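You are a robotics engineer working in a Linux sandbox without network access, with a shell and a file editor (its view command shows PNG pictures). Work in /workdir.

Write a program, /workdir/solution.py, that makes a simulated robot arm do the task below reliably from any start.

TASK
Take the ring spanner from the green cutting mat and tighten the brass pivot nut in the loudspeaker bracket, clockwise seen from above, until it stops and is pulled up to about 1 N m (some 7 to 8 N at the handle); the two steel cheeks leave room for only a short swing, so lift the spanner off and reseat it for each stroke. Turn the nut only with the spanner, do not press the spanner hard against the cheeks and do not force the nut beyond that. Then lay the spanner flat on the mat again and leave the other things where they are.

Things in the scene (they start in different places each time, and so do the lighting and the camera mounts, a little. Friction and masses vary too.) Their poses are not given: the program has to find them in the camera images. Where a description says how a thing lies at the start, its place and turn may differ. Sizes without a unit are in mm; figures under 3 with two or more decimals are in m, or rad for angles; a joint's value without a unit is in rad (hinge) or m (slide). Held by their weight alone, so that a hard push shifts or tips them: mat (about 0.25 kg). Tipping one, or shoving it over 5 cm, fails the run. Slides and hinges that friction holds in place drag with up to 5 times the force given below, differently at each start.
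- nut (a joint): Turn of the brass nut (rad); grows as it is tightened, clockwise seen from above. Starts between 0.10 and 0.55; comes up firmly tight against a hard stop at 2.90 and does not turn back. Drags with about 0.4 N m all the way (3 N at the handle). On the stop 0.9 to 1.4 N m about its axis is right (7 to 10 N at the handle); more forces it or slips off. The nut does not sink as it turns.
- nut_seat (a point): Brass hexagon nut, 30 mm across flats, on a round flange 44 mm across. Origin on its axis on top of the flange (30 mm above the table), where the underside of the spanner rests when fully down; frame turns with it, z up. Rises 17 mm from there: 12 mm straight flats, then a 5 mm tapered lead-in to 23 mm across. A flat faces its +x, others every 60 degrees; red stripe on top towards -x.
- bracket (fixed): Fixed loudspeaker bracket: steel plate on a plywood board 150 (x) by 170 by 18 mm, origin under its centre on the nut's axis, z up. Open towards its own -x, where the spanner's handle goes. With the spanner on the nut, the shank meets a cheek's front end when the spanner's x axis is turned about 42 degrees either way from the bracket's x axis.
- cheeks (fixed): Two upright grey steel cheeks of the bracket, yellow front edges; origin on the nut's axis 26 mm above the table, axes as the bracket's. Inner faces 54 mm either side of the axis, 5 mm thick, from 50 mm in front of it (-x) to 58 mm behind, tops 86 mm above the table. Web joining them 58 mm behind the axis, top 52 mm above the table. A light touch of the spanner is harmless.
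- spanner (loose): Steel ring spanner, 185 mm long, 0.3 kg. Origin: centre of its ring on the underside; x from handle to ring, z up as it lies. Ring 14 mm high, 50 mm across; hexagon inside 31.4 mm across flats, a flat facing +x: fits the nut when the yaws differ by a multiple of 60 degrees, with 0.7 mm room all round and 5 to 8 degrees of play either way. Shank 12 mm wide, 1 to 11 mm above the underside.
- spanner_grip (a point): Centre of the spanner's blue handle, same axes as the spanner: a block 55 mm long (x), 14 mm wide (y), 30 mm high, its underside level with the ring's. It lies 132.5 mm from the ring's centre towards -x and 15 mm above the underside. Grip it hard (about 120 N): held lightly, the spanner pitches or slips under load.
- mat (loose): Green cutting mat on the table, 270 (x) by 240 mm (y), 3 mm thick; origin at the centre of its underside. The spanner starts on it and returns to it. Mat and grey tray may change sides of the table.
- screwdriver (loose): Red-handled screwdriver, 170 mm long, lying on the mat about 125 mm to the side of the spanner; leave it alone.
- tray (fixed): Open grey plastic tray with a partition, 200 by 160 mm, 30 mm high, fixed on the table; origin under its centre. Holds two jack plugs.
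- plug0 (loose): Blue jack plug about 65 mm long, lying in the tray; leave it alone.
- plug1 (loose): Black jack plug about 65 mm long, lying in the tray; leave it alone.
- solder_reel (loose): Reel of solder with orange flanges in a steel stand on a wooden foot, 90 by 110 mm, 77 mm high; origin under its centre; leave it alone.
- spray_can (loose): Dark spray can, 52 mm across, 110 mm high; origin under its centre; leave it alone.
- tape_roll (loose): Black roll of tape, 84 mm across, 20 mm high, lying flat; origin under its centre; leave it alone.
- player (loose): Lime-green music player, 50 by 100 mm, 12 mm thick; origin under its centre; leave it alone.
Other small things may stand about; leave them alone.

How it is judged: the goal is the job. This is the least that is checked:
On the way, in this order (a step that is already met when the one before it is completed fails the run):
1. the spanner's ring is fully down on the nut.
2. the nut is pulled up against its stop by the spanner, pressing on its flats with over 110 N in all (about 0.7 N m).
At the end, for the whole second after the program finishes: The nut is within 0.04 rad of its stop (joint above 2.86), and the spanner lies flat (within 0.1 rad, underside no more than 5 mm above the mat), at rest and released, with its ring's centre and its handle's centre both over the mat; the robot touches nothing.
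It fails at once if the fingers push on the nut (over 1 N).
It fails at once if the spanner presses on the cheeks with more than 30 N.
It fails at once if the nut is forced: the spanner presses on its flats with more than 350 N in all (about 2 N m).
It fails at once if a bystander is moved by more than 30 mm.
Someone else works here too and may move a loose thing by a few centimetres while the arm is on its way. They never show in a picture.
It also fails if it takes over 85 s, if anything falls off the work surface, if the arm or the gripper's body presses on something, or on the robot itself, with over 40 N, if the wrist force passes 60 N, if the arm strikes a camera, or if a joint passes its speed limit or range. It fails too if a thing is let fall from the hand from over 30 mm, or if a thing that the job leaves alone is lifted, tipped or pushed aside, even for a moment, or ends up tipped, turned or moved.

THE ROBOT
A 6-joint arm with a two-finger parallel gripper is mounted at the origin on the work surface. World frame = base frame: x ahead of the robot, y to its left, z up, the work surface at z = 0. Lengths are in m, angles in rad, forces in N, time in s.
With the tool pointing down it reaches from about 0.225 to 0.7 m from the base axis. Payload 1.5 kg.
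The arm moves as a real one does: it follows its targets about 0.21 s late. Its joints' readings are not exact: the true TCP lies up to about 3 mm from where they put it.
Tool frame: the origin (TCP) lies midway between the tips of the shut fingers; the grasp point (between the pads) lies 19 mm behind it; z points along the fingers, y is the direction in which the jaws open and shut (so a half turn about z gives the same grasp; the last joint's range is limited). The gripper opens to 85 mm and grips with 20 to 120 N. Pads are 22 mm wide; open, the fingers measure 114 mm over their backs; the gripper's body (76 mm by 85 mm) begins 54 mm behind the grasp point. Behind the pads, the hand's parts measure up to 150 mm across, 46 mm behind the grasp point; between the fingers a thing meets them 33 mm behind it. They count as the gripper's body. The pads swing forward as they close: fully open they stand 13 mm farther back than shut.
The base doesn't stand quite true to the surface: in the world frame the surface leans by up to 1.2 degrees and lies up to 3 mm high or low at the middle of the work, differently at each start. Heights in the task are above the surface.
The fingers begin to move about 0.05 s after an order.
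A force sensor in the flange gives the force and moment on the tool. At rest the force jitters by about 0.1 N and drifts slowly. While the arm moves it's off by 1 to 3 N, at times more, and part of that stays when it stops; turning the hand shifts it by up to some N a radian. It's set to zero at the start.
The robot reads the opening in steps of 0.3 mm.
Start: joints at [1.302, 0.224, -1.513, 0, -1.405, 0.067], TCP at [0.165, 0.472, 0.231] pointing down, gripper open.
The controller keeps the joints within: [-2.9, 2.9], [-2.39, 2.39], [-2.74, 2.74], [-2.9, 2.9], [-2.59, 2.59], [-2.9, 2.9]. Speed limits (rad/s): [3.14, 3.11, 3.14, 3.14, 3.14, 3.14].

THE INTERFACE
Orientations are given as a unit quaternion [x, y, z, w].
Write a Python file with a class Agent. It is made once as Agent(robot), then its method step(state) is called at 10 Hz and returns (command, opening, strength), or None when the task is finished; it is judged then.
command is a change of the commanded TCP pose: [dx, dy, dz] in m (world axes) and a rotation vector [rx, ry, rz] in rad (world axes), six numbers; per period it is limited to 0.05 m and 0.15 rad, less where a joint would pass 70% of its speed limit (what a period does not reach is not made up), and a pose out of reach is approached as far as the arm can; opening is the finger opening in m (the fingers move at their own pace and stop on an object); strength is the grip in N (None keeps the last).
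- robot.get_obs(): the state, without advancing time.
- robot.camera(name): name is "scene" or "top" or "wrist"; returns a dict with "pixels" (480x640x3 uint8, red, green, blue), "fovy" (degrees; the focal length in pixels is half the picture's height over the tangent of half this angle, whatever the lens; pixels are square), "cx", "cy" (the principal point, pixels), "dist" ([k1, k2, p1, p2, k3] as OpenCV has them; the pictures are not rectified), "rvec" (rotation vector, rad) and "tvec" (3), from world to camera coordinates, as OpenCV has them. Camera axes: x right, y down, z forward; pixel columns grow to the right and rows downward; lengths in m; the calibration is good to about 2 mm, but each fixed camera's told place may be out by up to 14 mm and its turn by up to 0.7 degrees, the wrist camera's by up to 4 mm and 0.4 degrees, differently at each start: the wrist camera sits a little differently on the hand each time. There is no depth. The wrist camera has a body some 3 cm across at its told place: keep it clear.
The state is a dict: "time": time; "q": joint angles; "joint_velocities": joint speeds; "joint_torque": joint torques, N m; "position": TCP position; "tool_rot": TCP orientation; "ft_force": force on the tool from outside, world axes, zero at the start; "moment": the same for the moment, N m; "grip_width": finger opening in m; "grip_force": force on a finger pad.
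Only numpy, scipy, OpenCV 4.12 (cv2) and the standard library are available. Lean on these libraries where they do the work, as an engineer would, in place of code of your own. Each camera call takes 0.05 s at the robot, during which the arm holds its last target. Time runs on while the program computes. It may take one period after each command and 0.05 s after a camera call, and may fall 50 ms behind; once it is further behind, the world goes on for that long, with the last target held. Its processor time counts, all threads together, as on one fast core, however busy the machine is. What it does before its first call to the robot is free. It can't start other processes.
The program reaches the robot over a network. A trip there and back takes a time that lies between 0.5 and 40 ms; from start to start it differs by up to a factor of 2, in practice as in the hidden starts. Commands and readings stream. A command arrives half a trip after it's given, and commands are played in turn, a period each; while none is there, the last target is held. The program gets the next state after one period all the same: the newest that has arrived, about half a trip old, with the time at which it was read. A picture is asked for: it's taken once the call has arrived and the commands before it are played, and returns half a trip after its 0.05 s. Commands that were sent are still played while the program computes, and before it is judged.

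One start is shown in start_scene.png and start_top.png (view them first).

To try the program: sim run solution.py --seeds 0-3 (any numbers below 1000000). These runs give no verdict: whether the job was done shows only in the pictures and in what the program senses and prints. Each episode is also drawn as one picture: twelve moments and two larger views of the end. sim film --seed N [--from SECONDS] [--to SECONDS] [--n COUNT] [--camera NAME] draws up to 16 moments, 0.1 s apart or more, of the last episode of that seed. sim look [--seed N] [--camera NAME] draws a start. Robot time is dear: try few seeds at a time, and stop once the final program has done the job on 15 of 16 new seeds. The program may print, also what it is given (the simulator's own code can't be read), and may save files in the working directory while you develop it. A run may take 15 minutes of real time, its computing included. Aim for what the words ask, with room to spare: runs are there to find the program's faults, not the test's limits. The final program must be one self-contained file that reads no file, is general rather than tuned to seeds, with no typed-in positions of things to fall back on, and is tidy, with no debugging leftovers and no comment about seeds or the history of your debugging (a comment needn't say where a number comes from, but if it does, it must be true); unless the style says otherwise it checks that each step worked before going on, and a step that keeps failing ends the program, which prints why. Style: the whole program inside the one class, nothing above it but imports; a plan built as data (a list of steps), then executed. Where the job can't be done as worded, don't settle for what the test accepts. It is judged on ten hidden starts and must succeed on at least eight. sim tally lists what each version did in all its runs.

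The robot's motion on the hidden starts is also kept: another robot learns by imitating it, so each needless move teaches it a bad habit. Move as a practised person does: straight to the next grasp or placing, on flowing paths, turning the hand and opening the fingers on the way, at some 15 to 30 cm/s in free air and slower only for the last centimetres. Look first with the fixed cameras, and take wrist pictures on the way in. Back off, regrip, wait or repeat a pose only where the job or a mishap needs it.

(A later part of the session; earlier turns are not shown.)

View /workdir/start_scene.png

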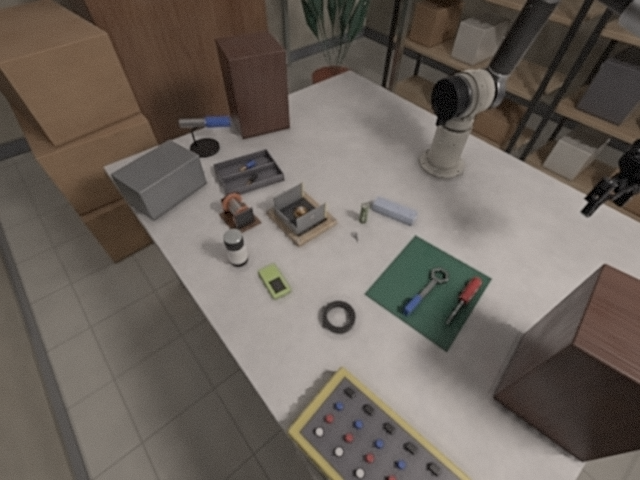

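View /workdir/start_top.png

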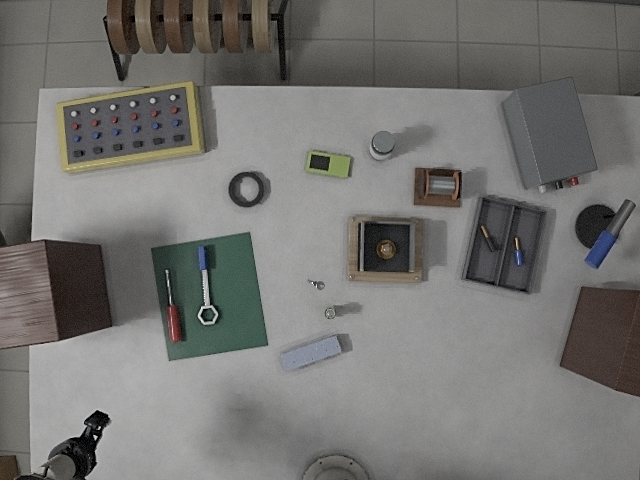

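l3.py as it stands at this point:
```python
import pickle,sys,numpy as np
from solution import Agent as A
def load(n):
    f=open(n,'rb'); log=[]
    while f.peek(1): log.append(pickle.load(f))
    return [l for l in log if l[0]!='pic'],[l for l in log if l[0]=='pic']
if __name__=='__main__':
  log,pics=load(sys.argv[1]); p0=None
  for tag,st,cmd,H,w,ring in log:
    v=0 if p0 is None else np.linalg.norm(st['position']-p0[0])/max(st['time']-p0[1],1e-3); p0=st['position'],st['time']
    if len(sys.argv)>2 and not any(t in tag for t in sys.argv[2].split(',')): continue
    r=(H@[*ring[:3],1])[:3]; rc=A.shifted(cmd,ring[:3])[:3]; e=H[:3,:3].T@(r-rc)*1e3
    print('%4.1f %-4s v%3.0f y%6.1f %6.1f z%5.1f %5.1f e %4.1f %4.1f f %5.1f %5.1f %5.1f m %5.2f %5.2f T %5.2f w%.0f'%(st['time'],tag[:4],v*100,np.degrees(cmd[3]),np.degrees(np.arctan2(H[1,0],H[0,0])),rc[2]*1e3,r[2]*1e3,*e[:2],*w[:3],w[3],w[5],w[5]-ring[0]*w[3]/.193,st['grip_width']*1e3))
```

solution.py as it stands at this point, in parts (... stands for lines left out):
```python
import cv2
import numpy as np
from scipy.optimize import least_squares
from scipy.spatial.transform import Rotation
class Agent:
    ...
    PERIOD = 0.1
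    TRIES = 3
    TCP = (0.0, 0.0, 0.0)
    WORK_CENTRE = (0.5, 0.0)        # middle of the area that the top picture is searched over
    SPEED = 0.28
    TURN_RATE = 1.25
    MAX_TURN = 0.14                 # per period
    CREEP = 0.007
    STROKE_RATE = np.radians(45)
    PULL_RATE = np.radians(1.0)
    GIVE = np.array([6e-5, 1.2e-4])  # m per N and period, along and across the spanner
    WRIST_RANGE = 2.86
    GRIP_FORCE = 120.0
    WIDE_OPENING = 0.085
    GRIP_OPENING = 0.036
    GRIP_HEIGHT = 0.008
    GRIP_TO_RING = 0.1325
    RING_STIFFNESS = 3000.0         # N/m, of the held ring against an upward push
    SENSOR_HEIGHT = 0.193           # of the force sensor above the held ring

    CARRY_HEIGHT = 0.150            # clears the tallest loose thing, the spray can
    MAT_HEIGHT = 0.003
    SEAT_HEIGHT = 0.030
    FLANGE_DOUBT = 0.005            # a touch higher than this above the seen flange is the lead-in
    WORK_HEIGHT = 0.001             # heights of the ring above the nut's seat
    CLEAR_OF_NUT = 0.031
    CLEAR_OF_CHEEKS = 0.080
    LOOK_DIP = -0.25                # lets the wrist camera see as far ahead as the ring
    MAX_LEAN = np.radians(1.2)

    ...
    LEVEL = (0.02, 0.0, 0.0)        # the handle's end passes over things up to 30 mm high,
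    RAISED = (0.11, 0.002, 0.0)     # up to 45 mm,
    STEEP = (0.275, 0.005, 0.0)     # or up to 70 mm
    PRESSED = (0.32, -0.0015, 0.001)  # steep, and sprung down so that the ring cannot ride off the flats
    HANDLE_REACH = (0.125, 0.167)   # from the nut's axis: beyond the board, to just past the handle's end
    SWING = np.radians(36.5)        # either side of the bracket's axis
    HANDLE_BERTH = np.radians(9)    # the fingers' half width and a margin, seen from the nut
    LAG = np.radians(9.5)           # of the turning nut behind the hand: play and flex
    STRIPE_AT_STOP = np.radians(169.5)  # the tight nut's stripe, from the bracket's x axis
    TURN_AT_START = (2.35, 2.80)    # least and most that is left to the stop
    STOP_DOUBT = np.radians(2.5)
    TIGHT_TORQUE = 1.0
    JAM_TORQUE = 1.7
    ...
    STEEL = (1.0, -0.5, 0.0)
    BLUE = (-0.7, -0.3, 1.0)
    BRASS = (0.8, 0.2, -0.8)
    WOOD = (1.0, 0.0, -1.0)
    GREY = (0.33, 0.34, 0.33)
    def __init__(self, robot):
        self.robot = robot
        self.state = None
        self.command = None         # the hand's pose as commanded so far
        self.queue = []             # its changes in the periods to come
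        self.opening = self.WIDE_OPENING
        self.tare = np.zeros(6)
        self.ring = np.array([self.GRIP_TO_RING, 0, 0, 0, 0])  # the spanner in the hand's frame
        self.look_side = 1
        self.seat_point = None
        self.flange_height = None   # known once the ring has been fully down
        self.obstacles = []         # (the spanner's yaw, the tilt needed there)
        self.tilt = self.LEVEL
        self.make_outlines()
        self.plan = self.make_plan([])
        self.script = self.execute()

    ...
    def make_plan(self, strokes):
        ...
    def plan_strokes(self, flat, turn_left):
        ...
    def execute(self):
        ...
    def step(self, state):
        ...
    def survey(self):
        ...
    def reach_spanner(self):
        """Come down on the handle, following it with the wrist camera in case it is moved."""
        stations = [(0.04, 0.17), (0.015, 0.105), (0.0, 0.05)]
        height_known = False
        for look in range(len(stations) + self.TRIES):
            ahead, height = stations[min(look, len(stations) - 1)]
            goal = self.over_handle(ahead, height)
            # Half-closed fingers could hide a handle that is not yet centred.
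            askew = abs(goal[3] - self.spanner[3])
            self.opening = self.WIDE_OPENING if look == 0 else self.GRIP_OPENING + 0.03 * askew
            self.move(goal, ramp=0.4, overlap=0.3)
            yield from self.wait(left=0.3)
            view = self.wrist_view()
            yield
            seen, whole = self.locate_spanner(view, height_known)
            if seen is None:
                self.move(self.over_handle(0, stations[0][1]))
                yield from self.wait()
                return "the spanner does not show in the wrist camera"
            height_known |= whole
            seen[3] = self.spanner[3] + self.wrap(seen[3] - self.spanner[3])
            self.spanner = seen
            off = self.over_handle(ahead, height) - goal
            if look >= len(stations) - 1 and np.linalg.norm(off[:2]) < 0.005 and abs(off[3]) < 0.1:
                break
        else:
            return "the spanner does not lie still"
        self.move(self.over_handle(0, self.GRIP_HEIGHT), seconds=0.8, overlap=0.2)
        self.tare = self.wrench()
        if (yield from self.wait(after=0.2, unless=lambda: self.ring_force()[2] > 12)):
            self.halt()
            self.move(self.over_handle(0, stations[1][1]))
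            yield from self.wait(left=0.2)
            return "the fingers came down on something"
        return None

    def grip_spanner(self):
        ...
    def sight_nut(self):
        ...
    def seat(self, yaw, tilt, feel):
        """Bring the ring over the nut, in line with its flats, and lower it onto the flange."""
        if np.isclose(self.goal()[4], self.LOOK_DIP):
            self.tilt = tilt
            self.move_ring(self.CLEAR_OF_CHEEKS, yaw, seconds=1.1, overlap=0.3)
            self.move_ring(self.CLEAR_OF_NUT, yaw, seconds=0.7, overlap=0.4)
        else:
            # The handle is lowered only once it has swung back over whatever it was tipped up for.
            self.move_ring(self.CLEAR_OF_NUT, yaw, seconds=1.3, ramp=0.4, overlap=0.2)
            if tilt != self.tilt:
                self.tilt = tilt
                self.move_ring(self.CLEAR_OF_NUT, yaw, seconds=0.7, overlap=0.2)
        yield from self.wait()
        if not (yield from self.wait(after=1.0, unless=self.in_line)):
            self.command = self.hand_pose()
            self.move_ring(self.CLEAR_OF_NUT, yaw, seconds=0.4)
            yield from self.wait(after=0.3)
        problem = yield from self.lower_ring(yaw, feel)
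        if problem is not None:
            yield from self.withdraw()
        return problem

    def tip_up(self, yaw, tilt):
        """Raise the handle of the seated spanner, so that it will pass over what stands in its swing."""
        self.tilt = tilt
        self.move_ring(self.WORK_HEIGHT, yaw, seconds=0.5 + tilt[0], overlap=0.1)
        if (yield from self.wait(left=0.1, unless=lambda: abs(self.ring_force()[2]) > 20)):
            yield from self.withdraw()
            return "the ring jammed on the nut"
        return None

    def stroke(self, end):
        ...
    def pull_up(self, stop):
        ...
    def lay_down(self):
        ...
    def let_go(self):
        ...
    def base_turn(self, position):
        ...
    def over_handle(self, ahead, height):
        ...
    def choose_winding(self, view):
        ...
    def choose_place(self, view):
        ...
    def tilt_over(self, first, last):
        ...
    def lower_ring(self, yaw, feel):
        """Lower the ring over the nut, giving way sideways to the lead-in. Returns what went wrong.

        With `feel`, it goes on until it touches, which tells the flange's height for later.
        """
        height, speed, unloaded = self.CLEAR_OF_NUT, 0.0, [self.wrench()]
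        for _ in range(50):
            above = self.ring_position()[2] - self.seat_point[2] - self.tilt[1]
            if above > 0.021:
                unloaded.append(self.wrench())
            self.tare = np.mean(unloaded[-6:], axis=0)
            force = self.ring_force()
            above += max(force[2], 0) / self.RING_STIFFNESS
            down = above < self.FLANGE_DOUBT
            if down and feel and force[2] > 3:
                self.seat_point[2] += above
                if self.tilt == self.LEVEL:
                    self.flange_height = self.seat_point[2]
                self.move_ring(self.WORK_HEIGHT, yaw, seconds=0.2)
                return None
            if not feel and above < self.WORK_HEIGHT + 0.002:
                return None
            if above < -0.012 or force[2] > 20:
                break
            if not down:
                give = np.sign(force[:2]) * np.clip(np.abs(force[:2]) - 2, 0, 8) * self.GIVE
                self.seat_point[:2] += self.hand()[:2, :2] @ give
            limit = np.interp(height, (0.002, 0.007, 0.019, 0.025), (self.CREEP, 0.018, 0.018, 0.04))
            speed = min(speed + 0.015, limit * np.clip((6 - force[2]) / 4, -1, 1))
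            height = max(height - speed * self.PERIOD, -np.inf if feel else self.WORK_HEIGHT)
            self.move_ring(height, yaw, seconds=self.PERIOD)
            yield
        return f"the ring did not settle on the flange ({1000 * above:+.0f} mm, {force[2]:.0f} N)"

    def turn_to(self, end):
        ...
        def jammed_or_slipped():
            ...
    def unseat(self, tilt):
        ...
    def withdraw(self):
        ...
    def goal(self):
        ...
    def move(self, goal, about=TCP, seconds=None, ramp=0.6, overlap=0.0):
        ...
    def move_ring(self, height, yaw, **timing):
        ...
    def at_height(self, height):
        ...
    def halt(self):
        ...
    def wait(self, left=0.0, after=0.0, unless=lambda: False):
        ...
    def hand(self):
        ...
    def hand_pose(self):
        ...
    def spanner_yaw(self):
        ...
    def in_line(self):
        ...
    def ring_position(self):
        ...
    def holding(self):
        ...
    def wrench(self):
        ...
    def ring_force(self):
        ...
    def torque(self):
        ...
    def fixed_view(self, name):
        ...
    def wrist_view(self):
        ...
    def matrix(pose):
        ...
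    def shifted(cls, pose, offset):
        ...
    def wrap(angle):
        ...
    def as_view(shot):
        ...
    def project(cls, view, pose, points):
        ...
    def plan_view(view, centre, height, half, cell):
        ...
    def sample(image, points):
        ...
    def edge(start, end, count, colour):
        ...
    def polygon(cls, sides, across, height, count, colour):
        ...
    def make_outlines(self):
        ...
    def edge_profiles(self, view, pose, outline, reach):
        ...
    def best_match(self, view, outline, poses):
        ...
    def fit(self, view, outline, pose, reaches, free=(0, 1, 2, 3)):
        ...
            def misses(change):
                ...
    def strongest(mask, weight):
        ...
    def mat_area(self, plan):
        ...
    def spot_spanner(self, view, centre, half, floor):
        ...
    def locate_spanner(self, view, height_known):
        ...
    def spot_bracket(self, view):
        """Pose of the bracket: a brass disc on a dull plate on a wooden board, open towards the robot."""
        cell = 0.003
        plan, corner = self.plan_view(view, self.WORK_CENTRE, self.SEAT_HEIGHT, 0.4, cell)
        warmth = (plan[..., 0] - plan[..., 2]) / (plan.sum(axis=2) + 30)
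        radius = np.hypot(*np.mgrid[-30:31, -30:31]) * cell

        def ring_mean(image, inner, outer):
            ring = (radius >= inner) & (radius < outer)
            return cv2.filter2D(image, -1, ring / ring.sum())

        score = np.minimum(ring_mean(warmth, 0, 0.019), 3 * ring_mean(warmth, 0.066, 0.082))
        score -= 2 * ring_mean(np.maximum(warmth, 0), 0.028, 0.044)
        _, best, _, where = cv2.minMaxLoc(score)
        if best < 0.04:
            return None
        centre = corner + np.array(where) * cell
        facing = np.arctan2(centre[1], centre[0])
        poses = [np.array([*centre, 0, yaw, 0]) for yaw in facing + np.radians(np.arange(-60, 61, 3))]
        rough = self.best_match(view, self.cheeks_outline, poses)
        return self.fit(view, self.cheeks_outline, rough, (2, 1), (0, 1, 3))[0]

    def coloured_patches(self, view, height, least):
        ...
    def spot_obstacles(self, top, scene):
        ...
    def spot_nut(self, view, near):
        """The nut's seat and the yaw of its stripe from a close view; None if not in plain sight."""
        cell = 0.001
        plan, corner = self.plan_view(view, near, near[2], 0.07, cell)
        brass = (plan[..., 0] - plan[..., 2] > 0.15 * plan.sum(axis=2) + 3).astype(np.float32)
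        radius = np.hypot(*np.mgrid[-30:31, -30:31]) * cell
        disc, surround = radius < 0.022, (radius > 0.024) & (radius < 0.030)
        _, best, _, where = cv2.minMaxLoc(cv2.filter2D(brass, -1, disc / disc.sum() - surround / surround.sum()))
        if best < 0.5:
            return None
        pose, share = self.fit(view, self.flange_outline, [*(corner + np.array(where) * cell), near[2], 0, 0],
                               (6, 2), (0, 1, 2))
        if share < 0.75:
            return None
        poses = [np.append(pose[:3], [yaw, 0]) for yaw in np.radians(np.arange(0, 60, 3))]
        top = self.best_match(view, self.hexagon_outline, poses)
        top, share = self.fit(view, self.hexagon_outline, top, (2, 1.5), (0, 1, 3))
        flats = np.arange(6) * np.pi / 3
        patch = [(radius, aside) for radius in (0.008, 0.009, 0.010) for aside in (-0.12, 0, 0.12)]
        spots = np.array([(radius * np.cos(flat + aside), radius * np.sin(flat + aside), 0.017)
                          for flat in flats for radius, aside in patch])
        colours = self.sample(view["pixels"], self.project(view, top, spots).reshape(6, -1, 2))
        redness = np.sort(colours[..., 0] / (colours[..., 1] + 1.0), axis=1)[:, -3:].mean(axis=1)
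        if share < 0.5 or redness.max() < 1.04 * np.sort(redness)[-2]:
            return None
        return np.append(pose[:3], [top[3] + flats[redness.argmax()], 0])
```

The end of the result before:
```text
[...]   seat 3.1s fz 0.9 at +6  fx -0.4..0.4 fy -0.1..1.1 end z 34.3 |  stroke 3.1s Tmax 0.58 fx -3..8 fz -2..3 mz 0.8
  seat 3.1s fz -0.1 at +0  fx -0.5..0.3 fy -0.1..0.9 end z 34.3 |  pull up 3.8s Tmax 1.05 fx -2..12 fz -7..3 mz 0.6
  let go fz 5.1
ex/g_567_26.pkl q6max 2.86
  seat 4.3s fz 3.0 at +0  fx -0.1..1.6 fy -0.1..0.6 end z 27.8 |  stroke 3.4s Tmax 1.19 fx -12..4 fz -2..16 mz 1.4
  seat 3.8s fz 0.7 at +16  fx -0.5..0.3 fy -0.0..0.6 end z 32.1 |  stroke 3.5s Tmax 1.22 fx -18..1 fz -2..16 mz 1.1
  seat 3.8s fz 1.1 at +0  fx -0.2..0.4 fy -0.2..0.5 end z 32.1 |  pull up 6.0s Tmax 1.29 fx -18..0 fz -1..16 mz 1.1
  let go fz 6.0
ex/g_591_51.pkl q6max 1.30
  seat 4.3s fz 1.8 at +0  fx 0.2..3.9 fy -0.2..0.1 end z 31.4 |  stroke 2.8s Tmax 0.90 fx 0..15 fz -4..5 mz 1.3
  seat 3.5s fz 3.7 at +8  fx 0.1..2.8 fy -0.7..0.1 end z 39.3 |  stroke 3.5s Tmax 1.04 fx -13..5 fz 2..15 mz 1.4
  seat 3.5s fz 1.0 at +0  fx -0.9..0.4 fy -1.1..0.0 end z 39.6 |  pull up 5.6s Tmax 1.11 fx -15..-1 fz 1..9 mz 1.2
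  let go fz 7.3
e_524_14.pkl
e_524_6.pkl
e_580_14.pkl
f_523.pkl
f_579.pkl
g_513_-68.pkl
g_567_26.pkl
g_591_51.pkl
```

```bash
cd /workdir && sim run solution.py --seeds 200-203 | grep -v drawn; sim tally | tail -1; sim run solution.py --seeds 204-207 | grep -v drawn; sim tally | tail -1
```

```text
seed 200: ran (39.1 s)
  peaks (forces smoothed over 0.04 s; joint_speed as a share of its limit): {'wrist_N': 17.06, 'joint_speed': 0.44}
  printed:
    4.9 s: step 'reach' failed: the spanner does not show in the wrist camera
    Nut dragged with 0.92 N m and was pulled up to 1.11 N m, -0.6 degrees from where its stop was expected.
    Done: the nut is tight and the spanner is back on the mat.
seed 201: ran (41.73 s)
  peaks (forces smoothed over 0.04 s; joint_speed as a share of its limit): {'wrist_N': 24.91, 'joint_speed': 0.52}
  printed:
    Nut dragged with 0.83 N m and was pulled up to 1.03 N m, +0.4 degrees from where its stop was expected.
    Done: the nut is tight and the spanner is back on the mat.
seed 202: ran (38.13 s)
  peaks (forces smoothed over 0.04 s; joint_speed as a share of its limit): {'wrist_N': 20.28, 'joint_speed': 0.41}
  printed:
    Nut dragged with 0.99 N m and was pulled up to 1.12 N m, -0.3 degrees from where its stop was expected.
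    Done: the nut is tight and the spanner is back on the mat.
seed 203: ran (27.33 s)
  peaks (forces smoothed over 0.04 s; joint_speed as a share of its limit): {'wrist_N': 30.79, 'joint_speed': 0.32}
  printed:
    11.7 s: step 'stroke' failed: the ring turned without the nut
    18.9 s: step 'stroke' failed: the ring turned without the nut
    26.0 s: step 'stroke' failed: the ring turned without the nut
    Giving up.
4 run
version 25, solution.py as it stands: 4 runs, on seeds 200-203; peak wrist force 31 N, highest fall 0 mm, largest shift of a thing to be left alone 0 mm
seed 204: ran (40.37 s)
  peaks (forces smoothed over 0.04 s; joint_speed as a share of its limit): {'wrist_N': 24.61, 'joint_speed': 0.39}
  printed:
    Nut dragged with 1.02 N m and was pulled up to 1.14 N m, -0.6 degrees from where its stop was expected.
    Done: the nut is tight and the spanner is back on the mat.
seed 205: ran (33.02 s)
  peaks (forces smoothed over 0.04 s; joint_speed as a share of its limit): {'wrist_N': 28.65, 'joint_speed': 0.43}
  printed:
    Nut dragged with 0.82 N m and was pulled up to 1.00 N m, -1.5 degrees from where its stop was expected.
    Done: the nut is tight and the spanner is back on the mat.
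seed 206: ran (34.45 s)
  peaks (forces smoothed over 0.04 s; joint_speed as a share of its limit): {'wrist_N': 23.46, 'joint_speed': 0.43}
  printed:
    Nut dragged with 0.93 N m and was pulled up to 1.10 N m, -0.4 degrees from where its stop was expected.
    Done: the nut is tight and the spanner is back on the mat.
seed 207: ran (35.63 s)
  peaks (forces smoothed over 0.04 s; joint_speed as a share of its limit): {'wrist_N': 17.13, 'joint_speed': 0.42}
  printed:
    Nut dragged with 0.92 N m and was pulled up to 1.04 N m, -0.9 degrees from where its stop was expected.
    Done: the nut is tight and the spanner is back on the mat.
4 run
version 25, solution.py as it stands: 8 runs, on seeds 200-207; peak wrist force 31 N, highest fall 0 mm, largest shift of a thing to be left alone 0 mm
```

```bash
cd /workdir && rm ex/g_*; cat solution.py dev_tail.py > dev.py; cp dev.py t.py; cat >> t.py <<'E'
_B2=Agent
class Agent(_B2):
    def step(s,st):
        return None if st['time']>12 else super().step(st)
E
sim run t.py --seeds 200,203; for f in ex/g_*; do python3 l3.py $f seat,stroke | awk 'NR%2==0' | tail -32; echo; done; python3 - <<'E'
from l3 import *
import glob,cv2
rows=[]
for n in sorted(glob.glob('ex/g_*')):
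    log,pics=load(n); ims=[p[3]['pixels'][...,::-1] for p in pics if 'reach' in p[1] or 'sight' in p[1]]
    ims=(ims+[ims[0]*0]*4)[:4]; rows.append(np.hstack([cv2.resize(i,(480,360)) for i in ims]))
cv2.imwrite('pics/a.png',np.vstack(rows))
E
```

View /workdir/pics/a.png

```text
seed 200: ran (13.37 s)
  peaks (forces smoothed over 0.04 s; joint_speed as a share of its limit): {'wrist_N': 14.67, 'joint_speed': 0.35}
  printed:
    ex/g_595_5.pkl
    4.0 spanner [ 476.9 -414.4    3.  -159.     0. ] -> None False z 0.179
    4.9 s: step 'reach' failed: the spanner does not show in the wrist camera
    5.2 spanner [ 476.9 -414.4    3.  -159.     0. ] -> [ 483.5 -404.5    3.9 -159.4    0. ] True z 0.171
    5.8 spanner [ 483.5 -404.5    3.9 -159.4    0. ] -> [ 483.8 -404.4    3.9 -159.4    0. ] True z 0.147
    6.3 spanner [ 483.8 -404.4    3.9 -159.4    0. ] -> [ 484.  -403.8    3.9 -159.4    0. ] True z 0.091
    11.2 strokes [ 24.9 -36.5  33.  -36.5  33.  -20. ] bracket yaw -12.6 top -12.9 seat [601.6  14.1  32.5] ring [132.1  -0.4  -9.3  -0.3   0. ]
seed 203: ran (13.4 s)
  peaks (forces smoothed over 0.04 s; joint_speed as a share of its limit): {'wrist_N': 30.79, 'joint_speed': 0.29}
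  printed:
    ex/g_528_-22.pkl
    1.5 spanner [437.5 308.3   3.   -2.    0. ] -> [446.  282.5   0.5  -3.6   0. ] True z 0.187
    2.1 spanner [446.  282.5   0.5  -3.6   0. ] -> [444.7 284.3   0.5  -3.    0. ] True z 0.142
    2.6 spanner [444.7 284.3   0.5  -3.    0. ] -> [444.4 284.8   0.5  -2.9   0. ] True z 0.087
    5.7 strokes [  9.1 -36.5  33.  -36.5  33.  -20. ] bracket yaw -10.5 top -10.4 seat [529.7 -42.   38.6] ring [131.5  -0.4  -9.2  -0.2   0. ]
    11.7 s: step 'stroke' failed: the ring turned without the nut
seed 200 drawn, picture: /workdir/pics/film_138_200.png
seed 203 drawn, picture: /workdir/pics/film_138_203.png
2 run
 5.8 seat v 14 y   1.6    1.7 z180.2 180.7 e -7.0 26.9 f   0.5  -0.5  -3.4 m -0.03 -0.01 T  0.02 w11
 6.0 seat v  8 y   1.0    1.9 z166.4 182.0 e  8.8 32.1 f  -0.0   0.6  -3.2 m  0.00 -0.00 T -0.00 w11
 6.2 seat v 11 y   0.1    1.5 z145.8 174.3 e 17.2 46.7 f   0.1   0.8  -3.9 m  0.02 -0.01 T -0.02 w11
 6.4 seat v 15 y  -0.7    0.7 z126.4 157.6 e 16.7 47.9 f   0.3   0.9  -2.6 m  0.01  0.00 T  0.00 w11
 6.6 seat v 16 y  -1.1   -0.2 z101.0 138.0 e  9.9 30.3 f   0.5   0.7  -3.5 m -0.03  0.00 T  0.02 w11
 6.8 seat v 12 y  -1.1   -0.9 z 77.2 116.2 e  2.6  9.1 f   1.3  -0.3  -3.8 m -0.05  0.00 T  0.03 w11
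 7.0 seat v 10 y  -1.1   -1.1 z 69.7  94.0 e  3.0  1.7 f   0.9   0.3  -3.3 m -0.02 -0.00 T  0.01 w11
 7.2 seat v  7 y  -1.1   -1.1 z 68.2  75.1 e  0.2  0.7 f   0.0   0.0   0.0 m  0.00  0.00 T  0.00 w11
 7.4 seat v  1 y  -1.1   -1.1 z 61.2  71.2 e  0.5  0.5 f  -0.3   0.9   0.1 m -0.01  0.01 T  0.02 w11
 7.6 seat v  3 y  -1.1   -1.1 z 56.1  66.2 e  0.3  0.3 f  -0.3   0.1   0.3 m -0.00  0.01 T  0.01 w11
 7.8 seat v  3 y  -1.1   -1.1 z 52.5  59.5 e -0.1  0.3 f  -0.3  -0.2   0.0 m  0.01  0.01 T  0.00 w11
 8.0 seat v  2 y  -1.1   -1.1 z 48.9  55.4 e  0.0  0.3 f  -0.1  -0.1   0.2 m  0.01 -0.00 T -0.01 w11
 8.2 seat v  2 y  -1.1   -1.1 z 45.3  51.7 e -0.3  0.3 f   0.3  -0.4  -0.2 m  0.01 -0.00 T -0.01 w11
 8.4 seat v  2 y  -1.1   -1.1 z 42.2  48.1 e -0.9  0.3 f  -0.1   0.2   0.3 m  0.00  0.01 T  0.00 w11
 8.6 seat v  2 y  -1.1   -1.1 z 40.4  44.6 e -0.5  0.3 f  -0.1  -0.6   0.9 m -0.07 -0.07 T -0.02 w11
 8.8 stro v  1 y  -1.1   -1.1 z 42.2  42.3 e -0.1  0.1 f  -3.0  -3.0   3.8 m -0.55 -0.34 T  0.04 w11
 9.0 stro v  0 y  -2.3   -1.2 z 44.6  41.4 e -0.0 -0.1 f  -5.0  -2.2   6.6 m -0.48 -0.28 T  0.05 w11
 9.2 stro v  0 y  -7.4   -1.7 z 44.6  41.4 e -0.1 -1.3 f  -2.1  -0.0   4.3 m  0.10  0.07 T  0.00 w11
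 9.4 stro v  5 y -15.4   -4.9 z 44.6  42.3 e -0.6 -2.0 f   0.1   0.9  -0.1 m  0.20  0.16 T  0.03 w11
 9.6 stro v  8 y -23.9  -11.1 z 44.6  43.3 e -0.2 -2.3 f   6.6   0.9  -2.4 m  0.24  0.32 T  0.16 w11
 9.8 stro v  9 y -32.5  -19.3 z 44.6  45.0 e -0.1 -2.2 f   0.9   0.8  -0.3 m  0.13  0.10 T  0.01 w11
10.0 stro v 10 y -40.5  -27.7 z 44.6  45.1 e  0.4 -2.1 f   0.0   0.3   0.0 m  0.19  0.14 T  0.01 w11
10.2 stro v  9 y -45.6  -36.0 z 44.6  45.2 e  0.7 -2.0 f  -0.7   1.3   0.2 m  0.19  0.13 T  0.01 w11
10.4 stro v  7 y -46.8  -42.6 z 44.6  45.0 e  0.8 -1.7 f   0.3   0.2   0.1 m  0.15  0.09 T -0.01 w11
10.6 stro v  3 y -46.8  -45.9 z 44.6  45.0 e  0.7 -1.6 f   0.4   0.1  -0.1 m  0.14  0.08 T -0.02 w11
10.8 stro v  1 y -46.7  -46.7 z 44.9  45.2 e  0.2 -0.4 f   0.9  -0.8   0.6 m -0.05 -0.04 T -0.01 w11
11.0 stro v  0 y -46.7  -46.8 z 52.2  45.3 e -0.1  0.5 f   0.6  -0.9   0.9 m -0.11 -0.08 T -0.00 w11
11.2 stro v  1 y -46.7  -46.8 z 79.3  45.6 e -0.2 -0.3 f   2.1   0.6   0.5 m  0.07  0.06 T  0.01 w11
11.4 stro v 12 y -46.7  -46.8 z115.8  62.4 e -0.4 -0.8 f  -0.7   0.6  -1.7 m -0.03  0.01 T  0.03 w11
11.6 stro v 17 y -46.7  -46.8 z143.0  95.0 e -0.0  0.2 f  -1.2   0.1  -1.3 m -0.03  0.02 T  0.04 w11

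11.3 seat v  1 y  -0.1   -0.9 z180.0 184.9 e  2.8 -4.2 f   0.2  -0.4  -2.2 m  0.00  0.04 T  0.04 w11
11.5 seat v  1 y   2.8   -0.5 z164.8 184.6 e 11.4 -17.0 f   0.0  -0.4  -1.9 m -0.02  0.04 T  0.05 w11
11.7 seat v  6 y   7.0    1.1 z142.3 174.6 e 15.3 -30.4 f  -0.3  -0.7  -2.0 m -0.02  0.04 T  0.06 w11
11.9 seat v  8 y  10.7    4.5 z121.1 156.4 e 13.8 -32.7 f   0.7  -0.4  -2.2 m -0.03  0.04 T  0.06 w11
```

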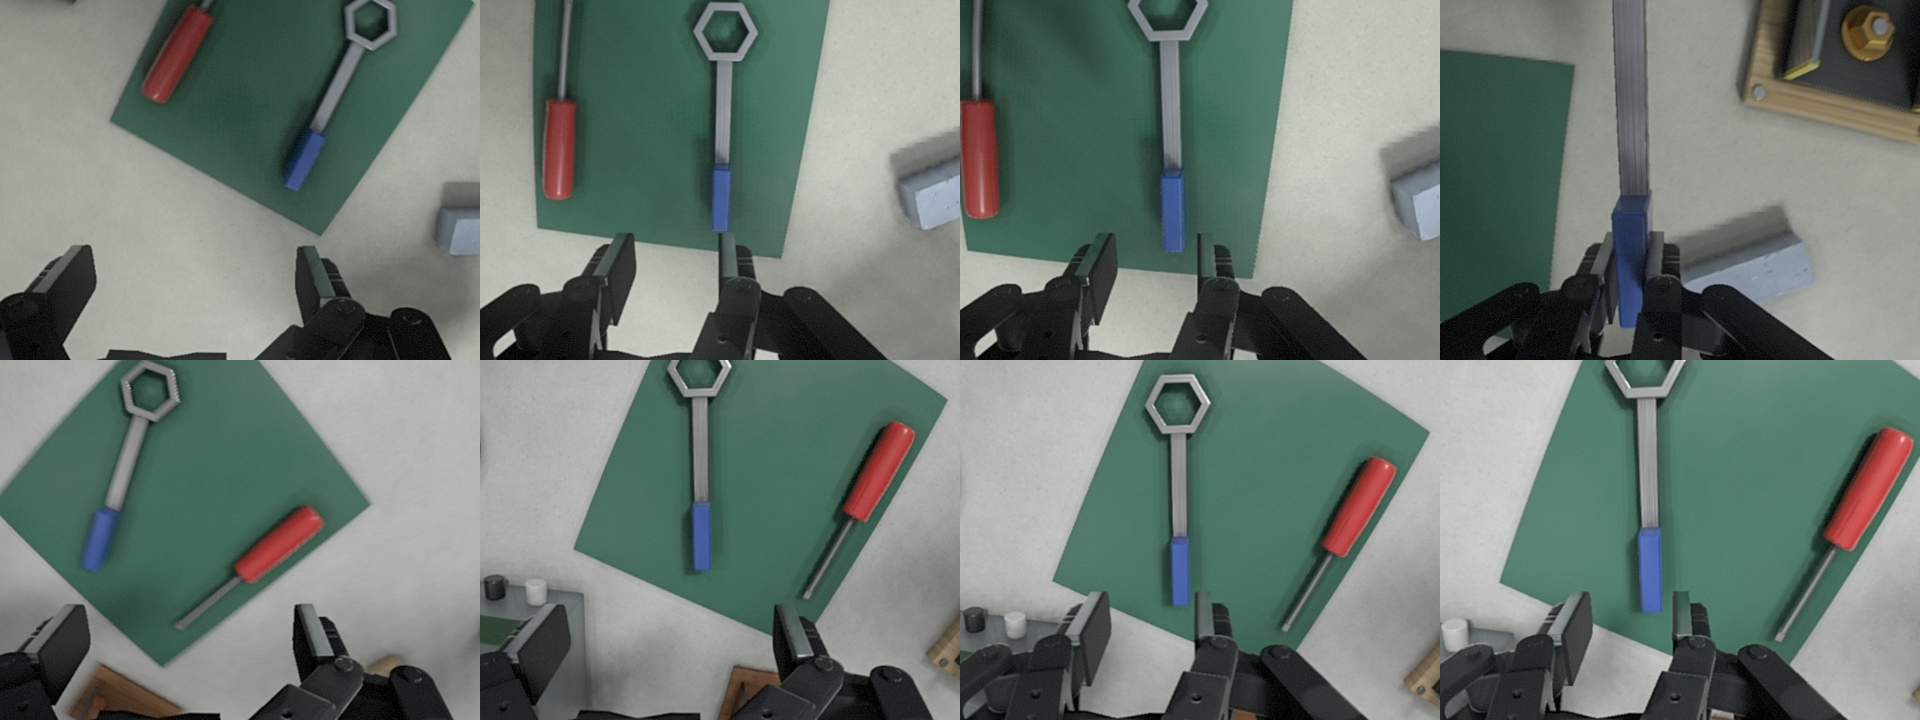

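```bash
cd /workdir && cp ex/g_* old/; cat > nz.py <<'E'
from l3 import *
import glob,cv2
np.set_printoptions(precision=1,suppress=True); U=np.array([1e3,1e3,1e3,57.3,1])
def mk(pics):
    a=A(None); d={p[2]:p[3] for p in pics if p[1]=='survey'}; d.setdefault('scene',d['top'])
    class R:
        def camera(s,n): return d[n]
    a.robot=R(); a.state=pics[0][4]; list(a.survey()); return a
def wv(a,p): v=a.as_view(p[3]); v['T']=a.mount_fix@v['T']; return v
if __name__=='__main__':
  log,pics=load('old/g_595_5.pkl'); a=mk(pics); v=wv(a,[p for p in pics if p[1]=='reach'][0])
  g=a.shifted(a.spanner,(-.1325,0,0)); r=a.spot_spanner(v,g,.2,g[2]); p,sh=a.fit(v,a.spanner_outline,r,(18,5,2)); print(r*U,p*U,sh)
  ims=[]
  for n in sorted(glob.glob('old/g_*')):
    log,pics=load(n); a=mk(pics); nut=None
    for p in pics:
        if 'sight' in p[1] and nut is None: v=wv(a,p); nut=a.spot_nut(v,[*a.bracket[:2],.03])
    if nut is None: continue
    L=[l for l in log if l[0] in('stroke','pull up') and l[4][5]-l[5][0]*l[4][3]/.193>.4 and abs(l[2][4])<.05]
    i=next((i for i,l in enumerate(log) if l[0]=='stroke'),None)
    c=np.zeros(2); z=0
    if len(L)>20:
        X=np.array([l[3][:2,0] for l in L]); P=np.array([(l[3]@[*l[5][:3],1])[:2] for l in L]); F=np.array([l[4][0] for l in L])
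        c=np.linalg.lstsq(X,(P*X).sum(1)+F/7000,rcond=None)[0]; z=a.shifted(L[0][2],L[0][5][:3])[2]-.001
    f=a.fit(v,a.flange_outline,[*nut[:2],nut[2],0,0],(2,),(0,1))[0]; eye=np.linalg.inv(v['T'])[:3,3]
    fixed=eye+(nut[:3]-eye)*(0.031-eye[2])/(nut[2]-eye[2]); Rb=a.matrix(a.bracket)[:2,:2]
    px=a.project(v,nut,np.zeros((1,3)))[0]
    print(n,'z %.1f felt %.1f'%(nut[2]*1e3,z*1e3),'free',(nut[:2]-c)@Rb*1e3,'fixed',(fixed[:2]-c)@Rb*1e3,px)
    im=cv2.resize(cv2.getRectSubPix(v['pixels'],(100,100),tuple(px))[...,::-1],None,fx=4,fy=4,interpolation=cv2.INTER_CUBIC)
    for q in a.project(v,nut,a.flange_outline[:,:3].copy()): cv2.circle(im,tuple(((q-px)*4+199.5).astype(int)),1,(0,255,0),-1)
    cv2.putText(im,n[6:-4]+' %.1f'%(nut[2]*1e3),(5,20),0,.6,(0,255,255),1); ims.append(im)
  while len(ims)%5: ims.append(ims[0]*0)
  cv2.imwrite('pics/a.png',np.vstack([np.hstack(ims[i:i+5]) for i in range(0,len(ims),5)]))
E
python3 nz.py
```

View /workdir/pics/a.png

```text
[ 484.2 -407.2    3.  -159.     0. ] [ 483.7 -405.1    4.3 -161.     0. ] 0.4444444444444444
old/g_463_-114.pkl z 29.7 felt 27.8 free [ 0.1 -2. ] fixed [-0.2 -1.8] [439.8  93.5]
old/g_528_-22.pkl z 38.6 felt 0.0 free [528.6  54.5] fixed [531.5  51. ] [569.8  43.4]
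old/g_544_13.pkl z 30.0 felt 27.9 free [-3.1 -1.2] fixed [-3.2 -1.6] [ 98.3 141.9]
old/g_570_-69.pkl z 23.4 felt 23.8 free [ 2.1 -2.4] fixed [ 0.2 -0.8] [443.8 112.2]
old/g_595_5.pkl z 32.5 felt 0.0 free [583.2 148.5] fixed [583.4 149.1] [157.7 105.1]
old/g_618_-10.pkl z 30.0 felt 28.6 free [ 2.  -0.2] fixed [1.8 0.1] [497.5 161.8]
old/g_639_26.pkl z 31.3 felt 28.6 free [ 1.7 -0.4] fixed [ 1.7 -0.6] [523.4 200.7]
old/g_651_-132.pkl z 32.9 felt 30.0 free [-0.5  2.7] fixed [0.2 2.1] [497.6  24.7]
old/g_679_-11.pkl z 34.3 felt 31.4 free [0.3 1.7] fixed [1.7 0.5] [563.8  58.2]
old/g_700_-71.pkl z 31.0 felt 30.1 free [0.6 1.1] fixed [0.6 1.1] [462.5 120.9]
old/g_702_-22.pkl z 31.0 felt 32.6 free [ 2.5 -1.3] fixed [ 2.5 -1.3] [438.3  84.8]
old/g_720_11.pkl z 27.4 felt 27.1 free [-2.3  0.5] fixed [-2.7 -0.9] [124.6 156.7]
```

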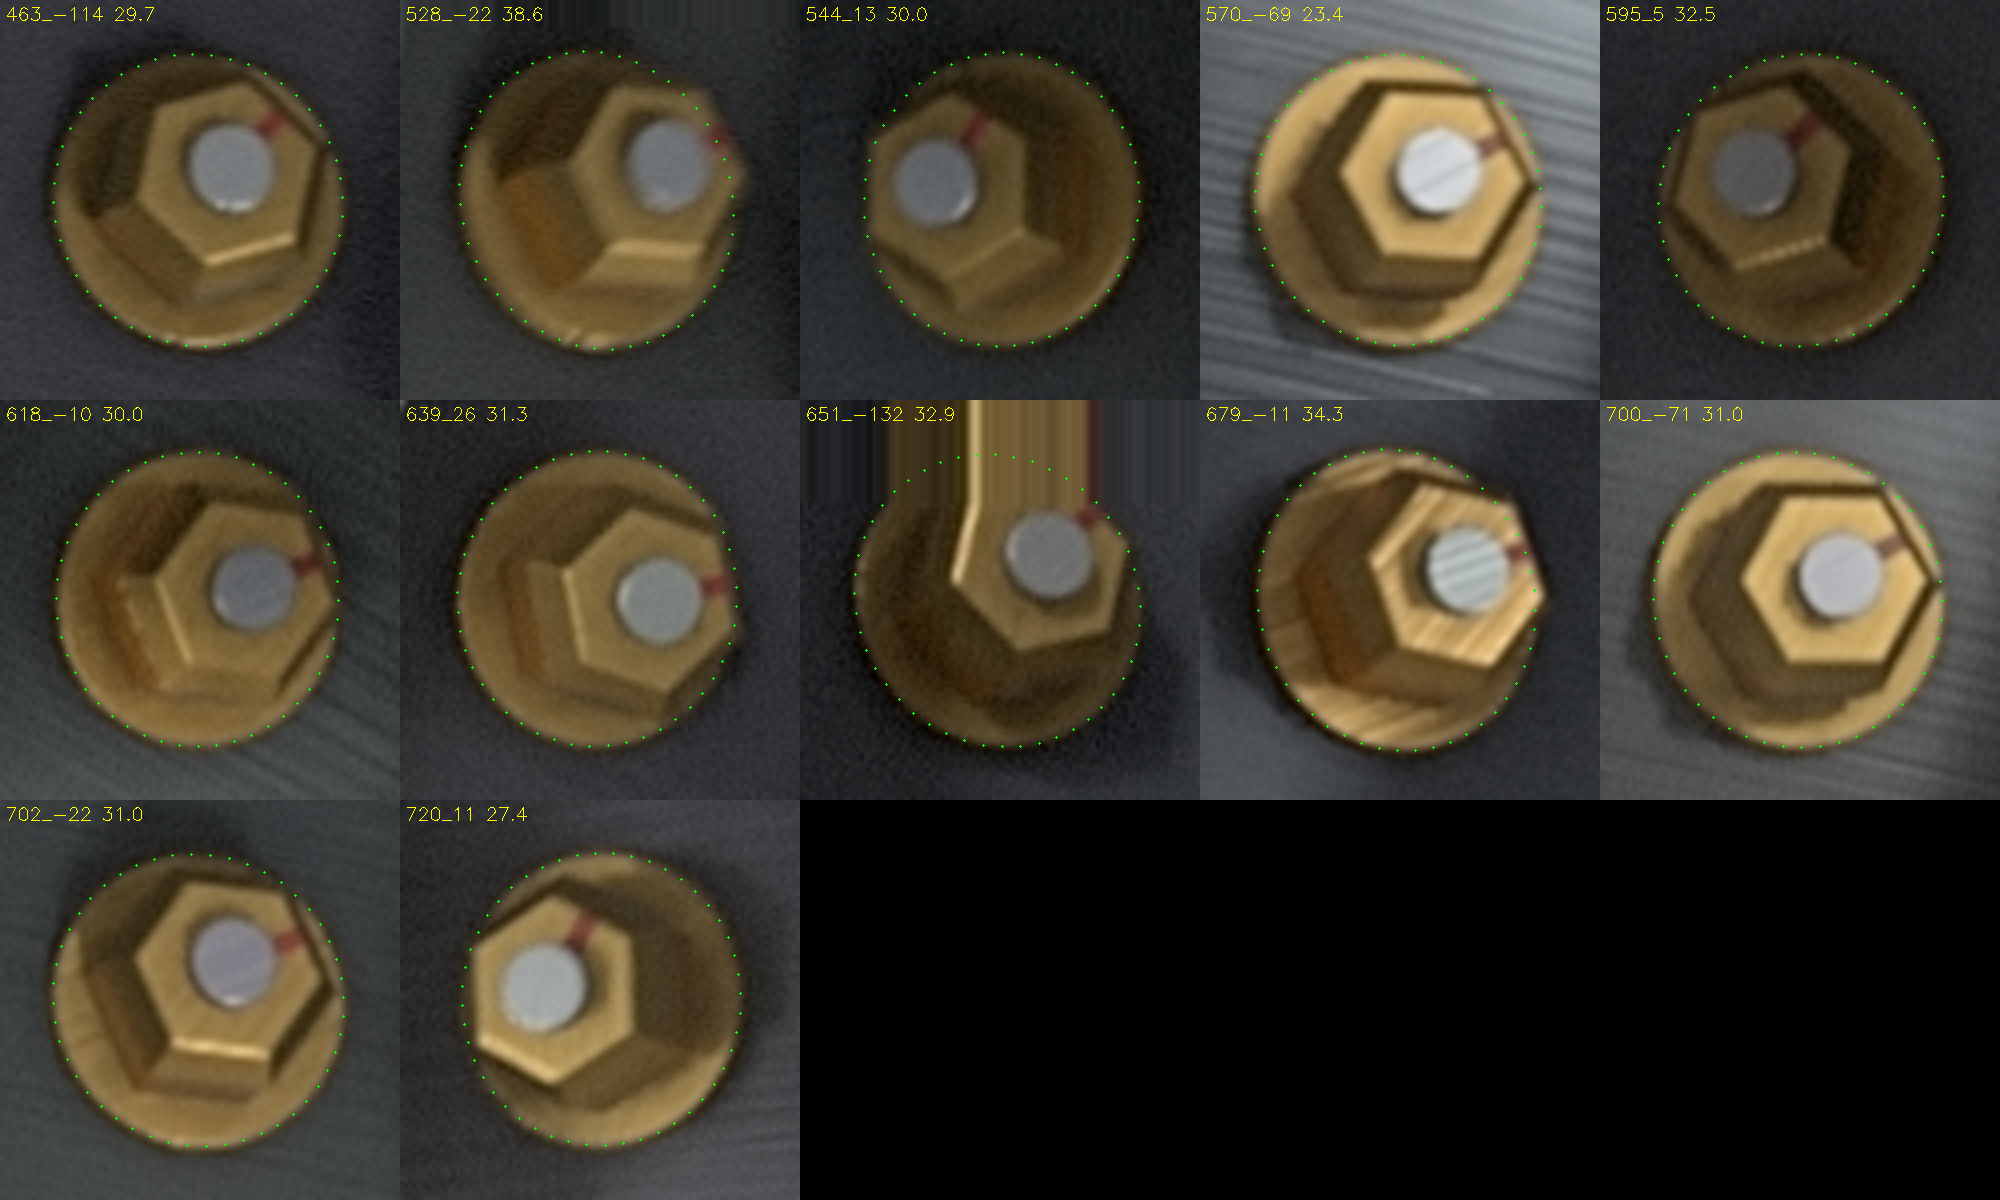

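```bash
cd /workdir && python3 - <<'E'
s=open('solution.py').read()
def r(a,b,n=1):
    global s
    assert s.count(a)==n,(a,s.count(a))
    s=s.replace(a,b)
r('''        pose, share = self.fit(view, self.flange_outline, [*(corner + np.array(where) * cell), near[2], 0, 0],
                               (6, 2), (0, 1, 2))
''','''        centre = corner + np.array(where) * cell
        # Seen aslant, the nut's top hides the far rim of the flange.
        away = centre - np.linalg.inv(view["T"])[:2, 3]
        rim = self.flange_outline[self.flange_outline[:, :2] @ away < 0.012 * np.linalg.norm(away)]
        pose, share = self.fit(view, rim, [*centre, near[2], 0, 0], (6, 2), (0, 1, 2))
''')
r('''            down = above < self.FLANGE_DOUBT
''','''            pushed_aside = np.abs(force[:2]).max() > 2.5
            down = above < (self.WORK_HEIGHT if pushed_aside else self.FLANGE_DOUBT)
''')
r("FLANGE_DOUBT = 0.005","FLANGE_DOUBT = 0.004")
r('''            yield from self.withdraw()
            return "the ring turned without the nut", None''','''            self.flange_height = None
            yield from self.withdraw()
            return "the ring turned without the nut", None''')
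r("        height_known = False\n","        seen, height_known = None, False\n")
r("self.WIDE_OPENING if look == 0 else","self.WIDE_OPENING if seen is None else")
r('''            if seen is None:
                self.move(self.over_handle(0, stations''','''            if seen is None and look == 0:
                continue            # the first picture is taken at speed and may be blurred
            if seen is None:
                self.move(self.over_handle(0, stations''')
open('solution.py','w').write(s)
E
python3 nz.py
```

```text
[ 484.2 -407.2    3.  -159.     0. ] [ 483.7 -405.1    4.3 -161.     0. ] 0.4444444444444444
old/g_463_-114.pkl z 30.0 felt 27.8 free [ 0.1 -2. ] fixed [-0.2 -1.8] [439.9  93.4]
old/g_528_-22.pkl z 35.4 felt 0.0 free [529.5  53.3] fixed [531.2  51.3] [569.2  43.8]
old/g_544_13.pkl z 29.3 felt 27.9 free [-3.  -0.9] fixed [-3.2 -1.7] [ 98.4 141.9]
old/g_570_-69.pkl z 23.0 felt 23.8 free [ 2.2 -2.5] fixed [ 0.2 -0.7] [443.6 112.3]
old/g_595_5.pkl z 44.2 felt 0.0 free [581. 144.] fixed [582.2 150.7] [ 75.2 178.4]
old/g_618_-10.pkl z 29.7 felt 28.6 free [ 2.1 -0.2] fixed [1.8 0.2] [497.4 161.7]
old/g_639_26.pkl z 30.8 felt 28.6 free [ 1.8 -0.6] fixed [ 1.7 -0.6] [523.4 200.7]
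old/g_651_-132.pkl z 33.7 felt 30.0 free [-0.7  3. ] fixed [0.3 2.1] [497.7  24.5]
old/g_679_-11.pkl z 33.2 felt 31.4 free [0.6 1.4] fixed [1.6 0.6] [563.5  58.3]
old/g_700_-71.pkl z 29.7 felt 30.1 free [0.8 0.9] fixed [0.5 1.2] [462.3 121. ]
old/g_702_-22.pkl z 30.8 felt 32.6 free [ 2.5 -1.3] fixed [ 2.5 -1.3] [438.2  84.8]
old/g_720_11.pkl z 28.5 felt 27.1 free [-2.4  0.2] fixed [-2.7 -0.8] [124.4 156.6]
```

View /workdir/pics/a.png

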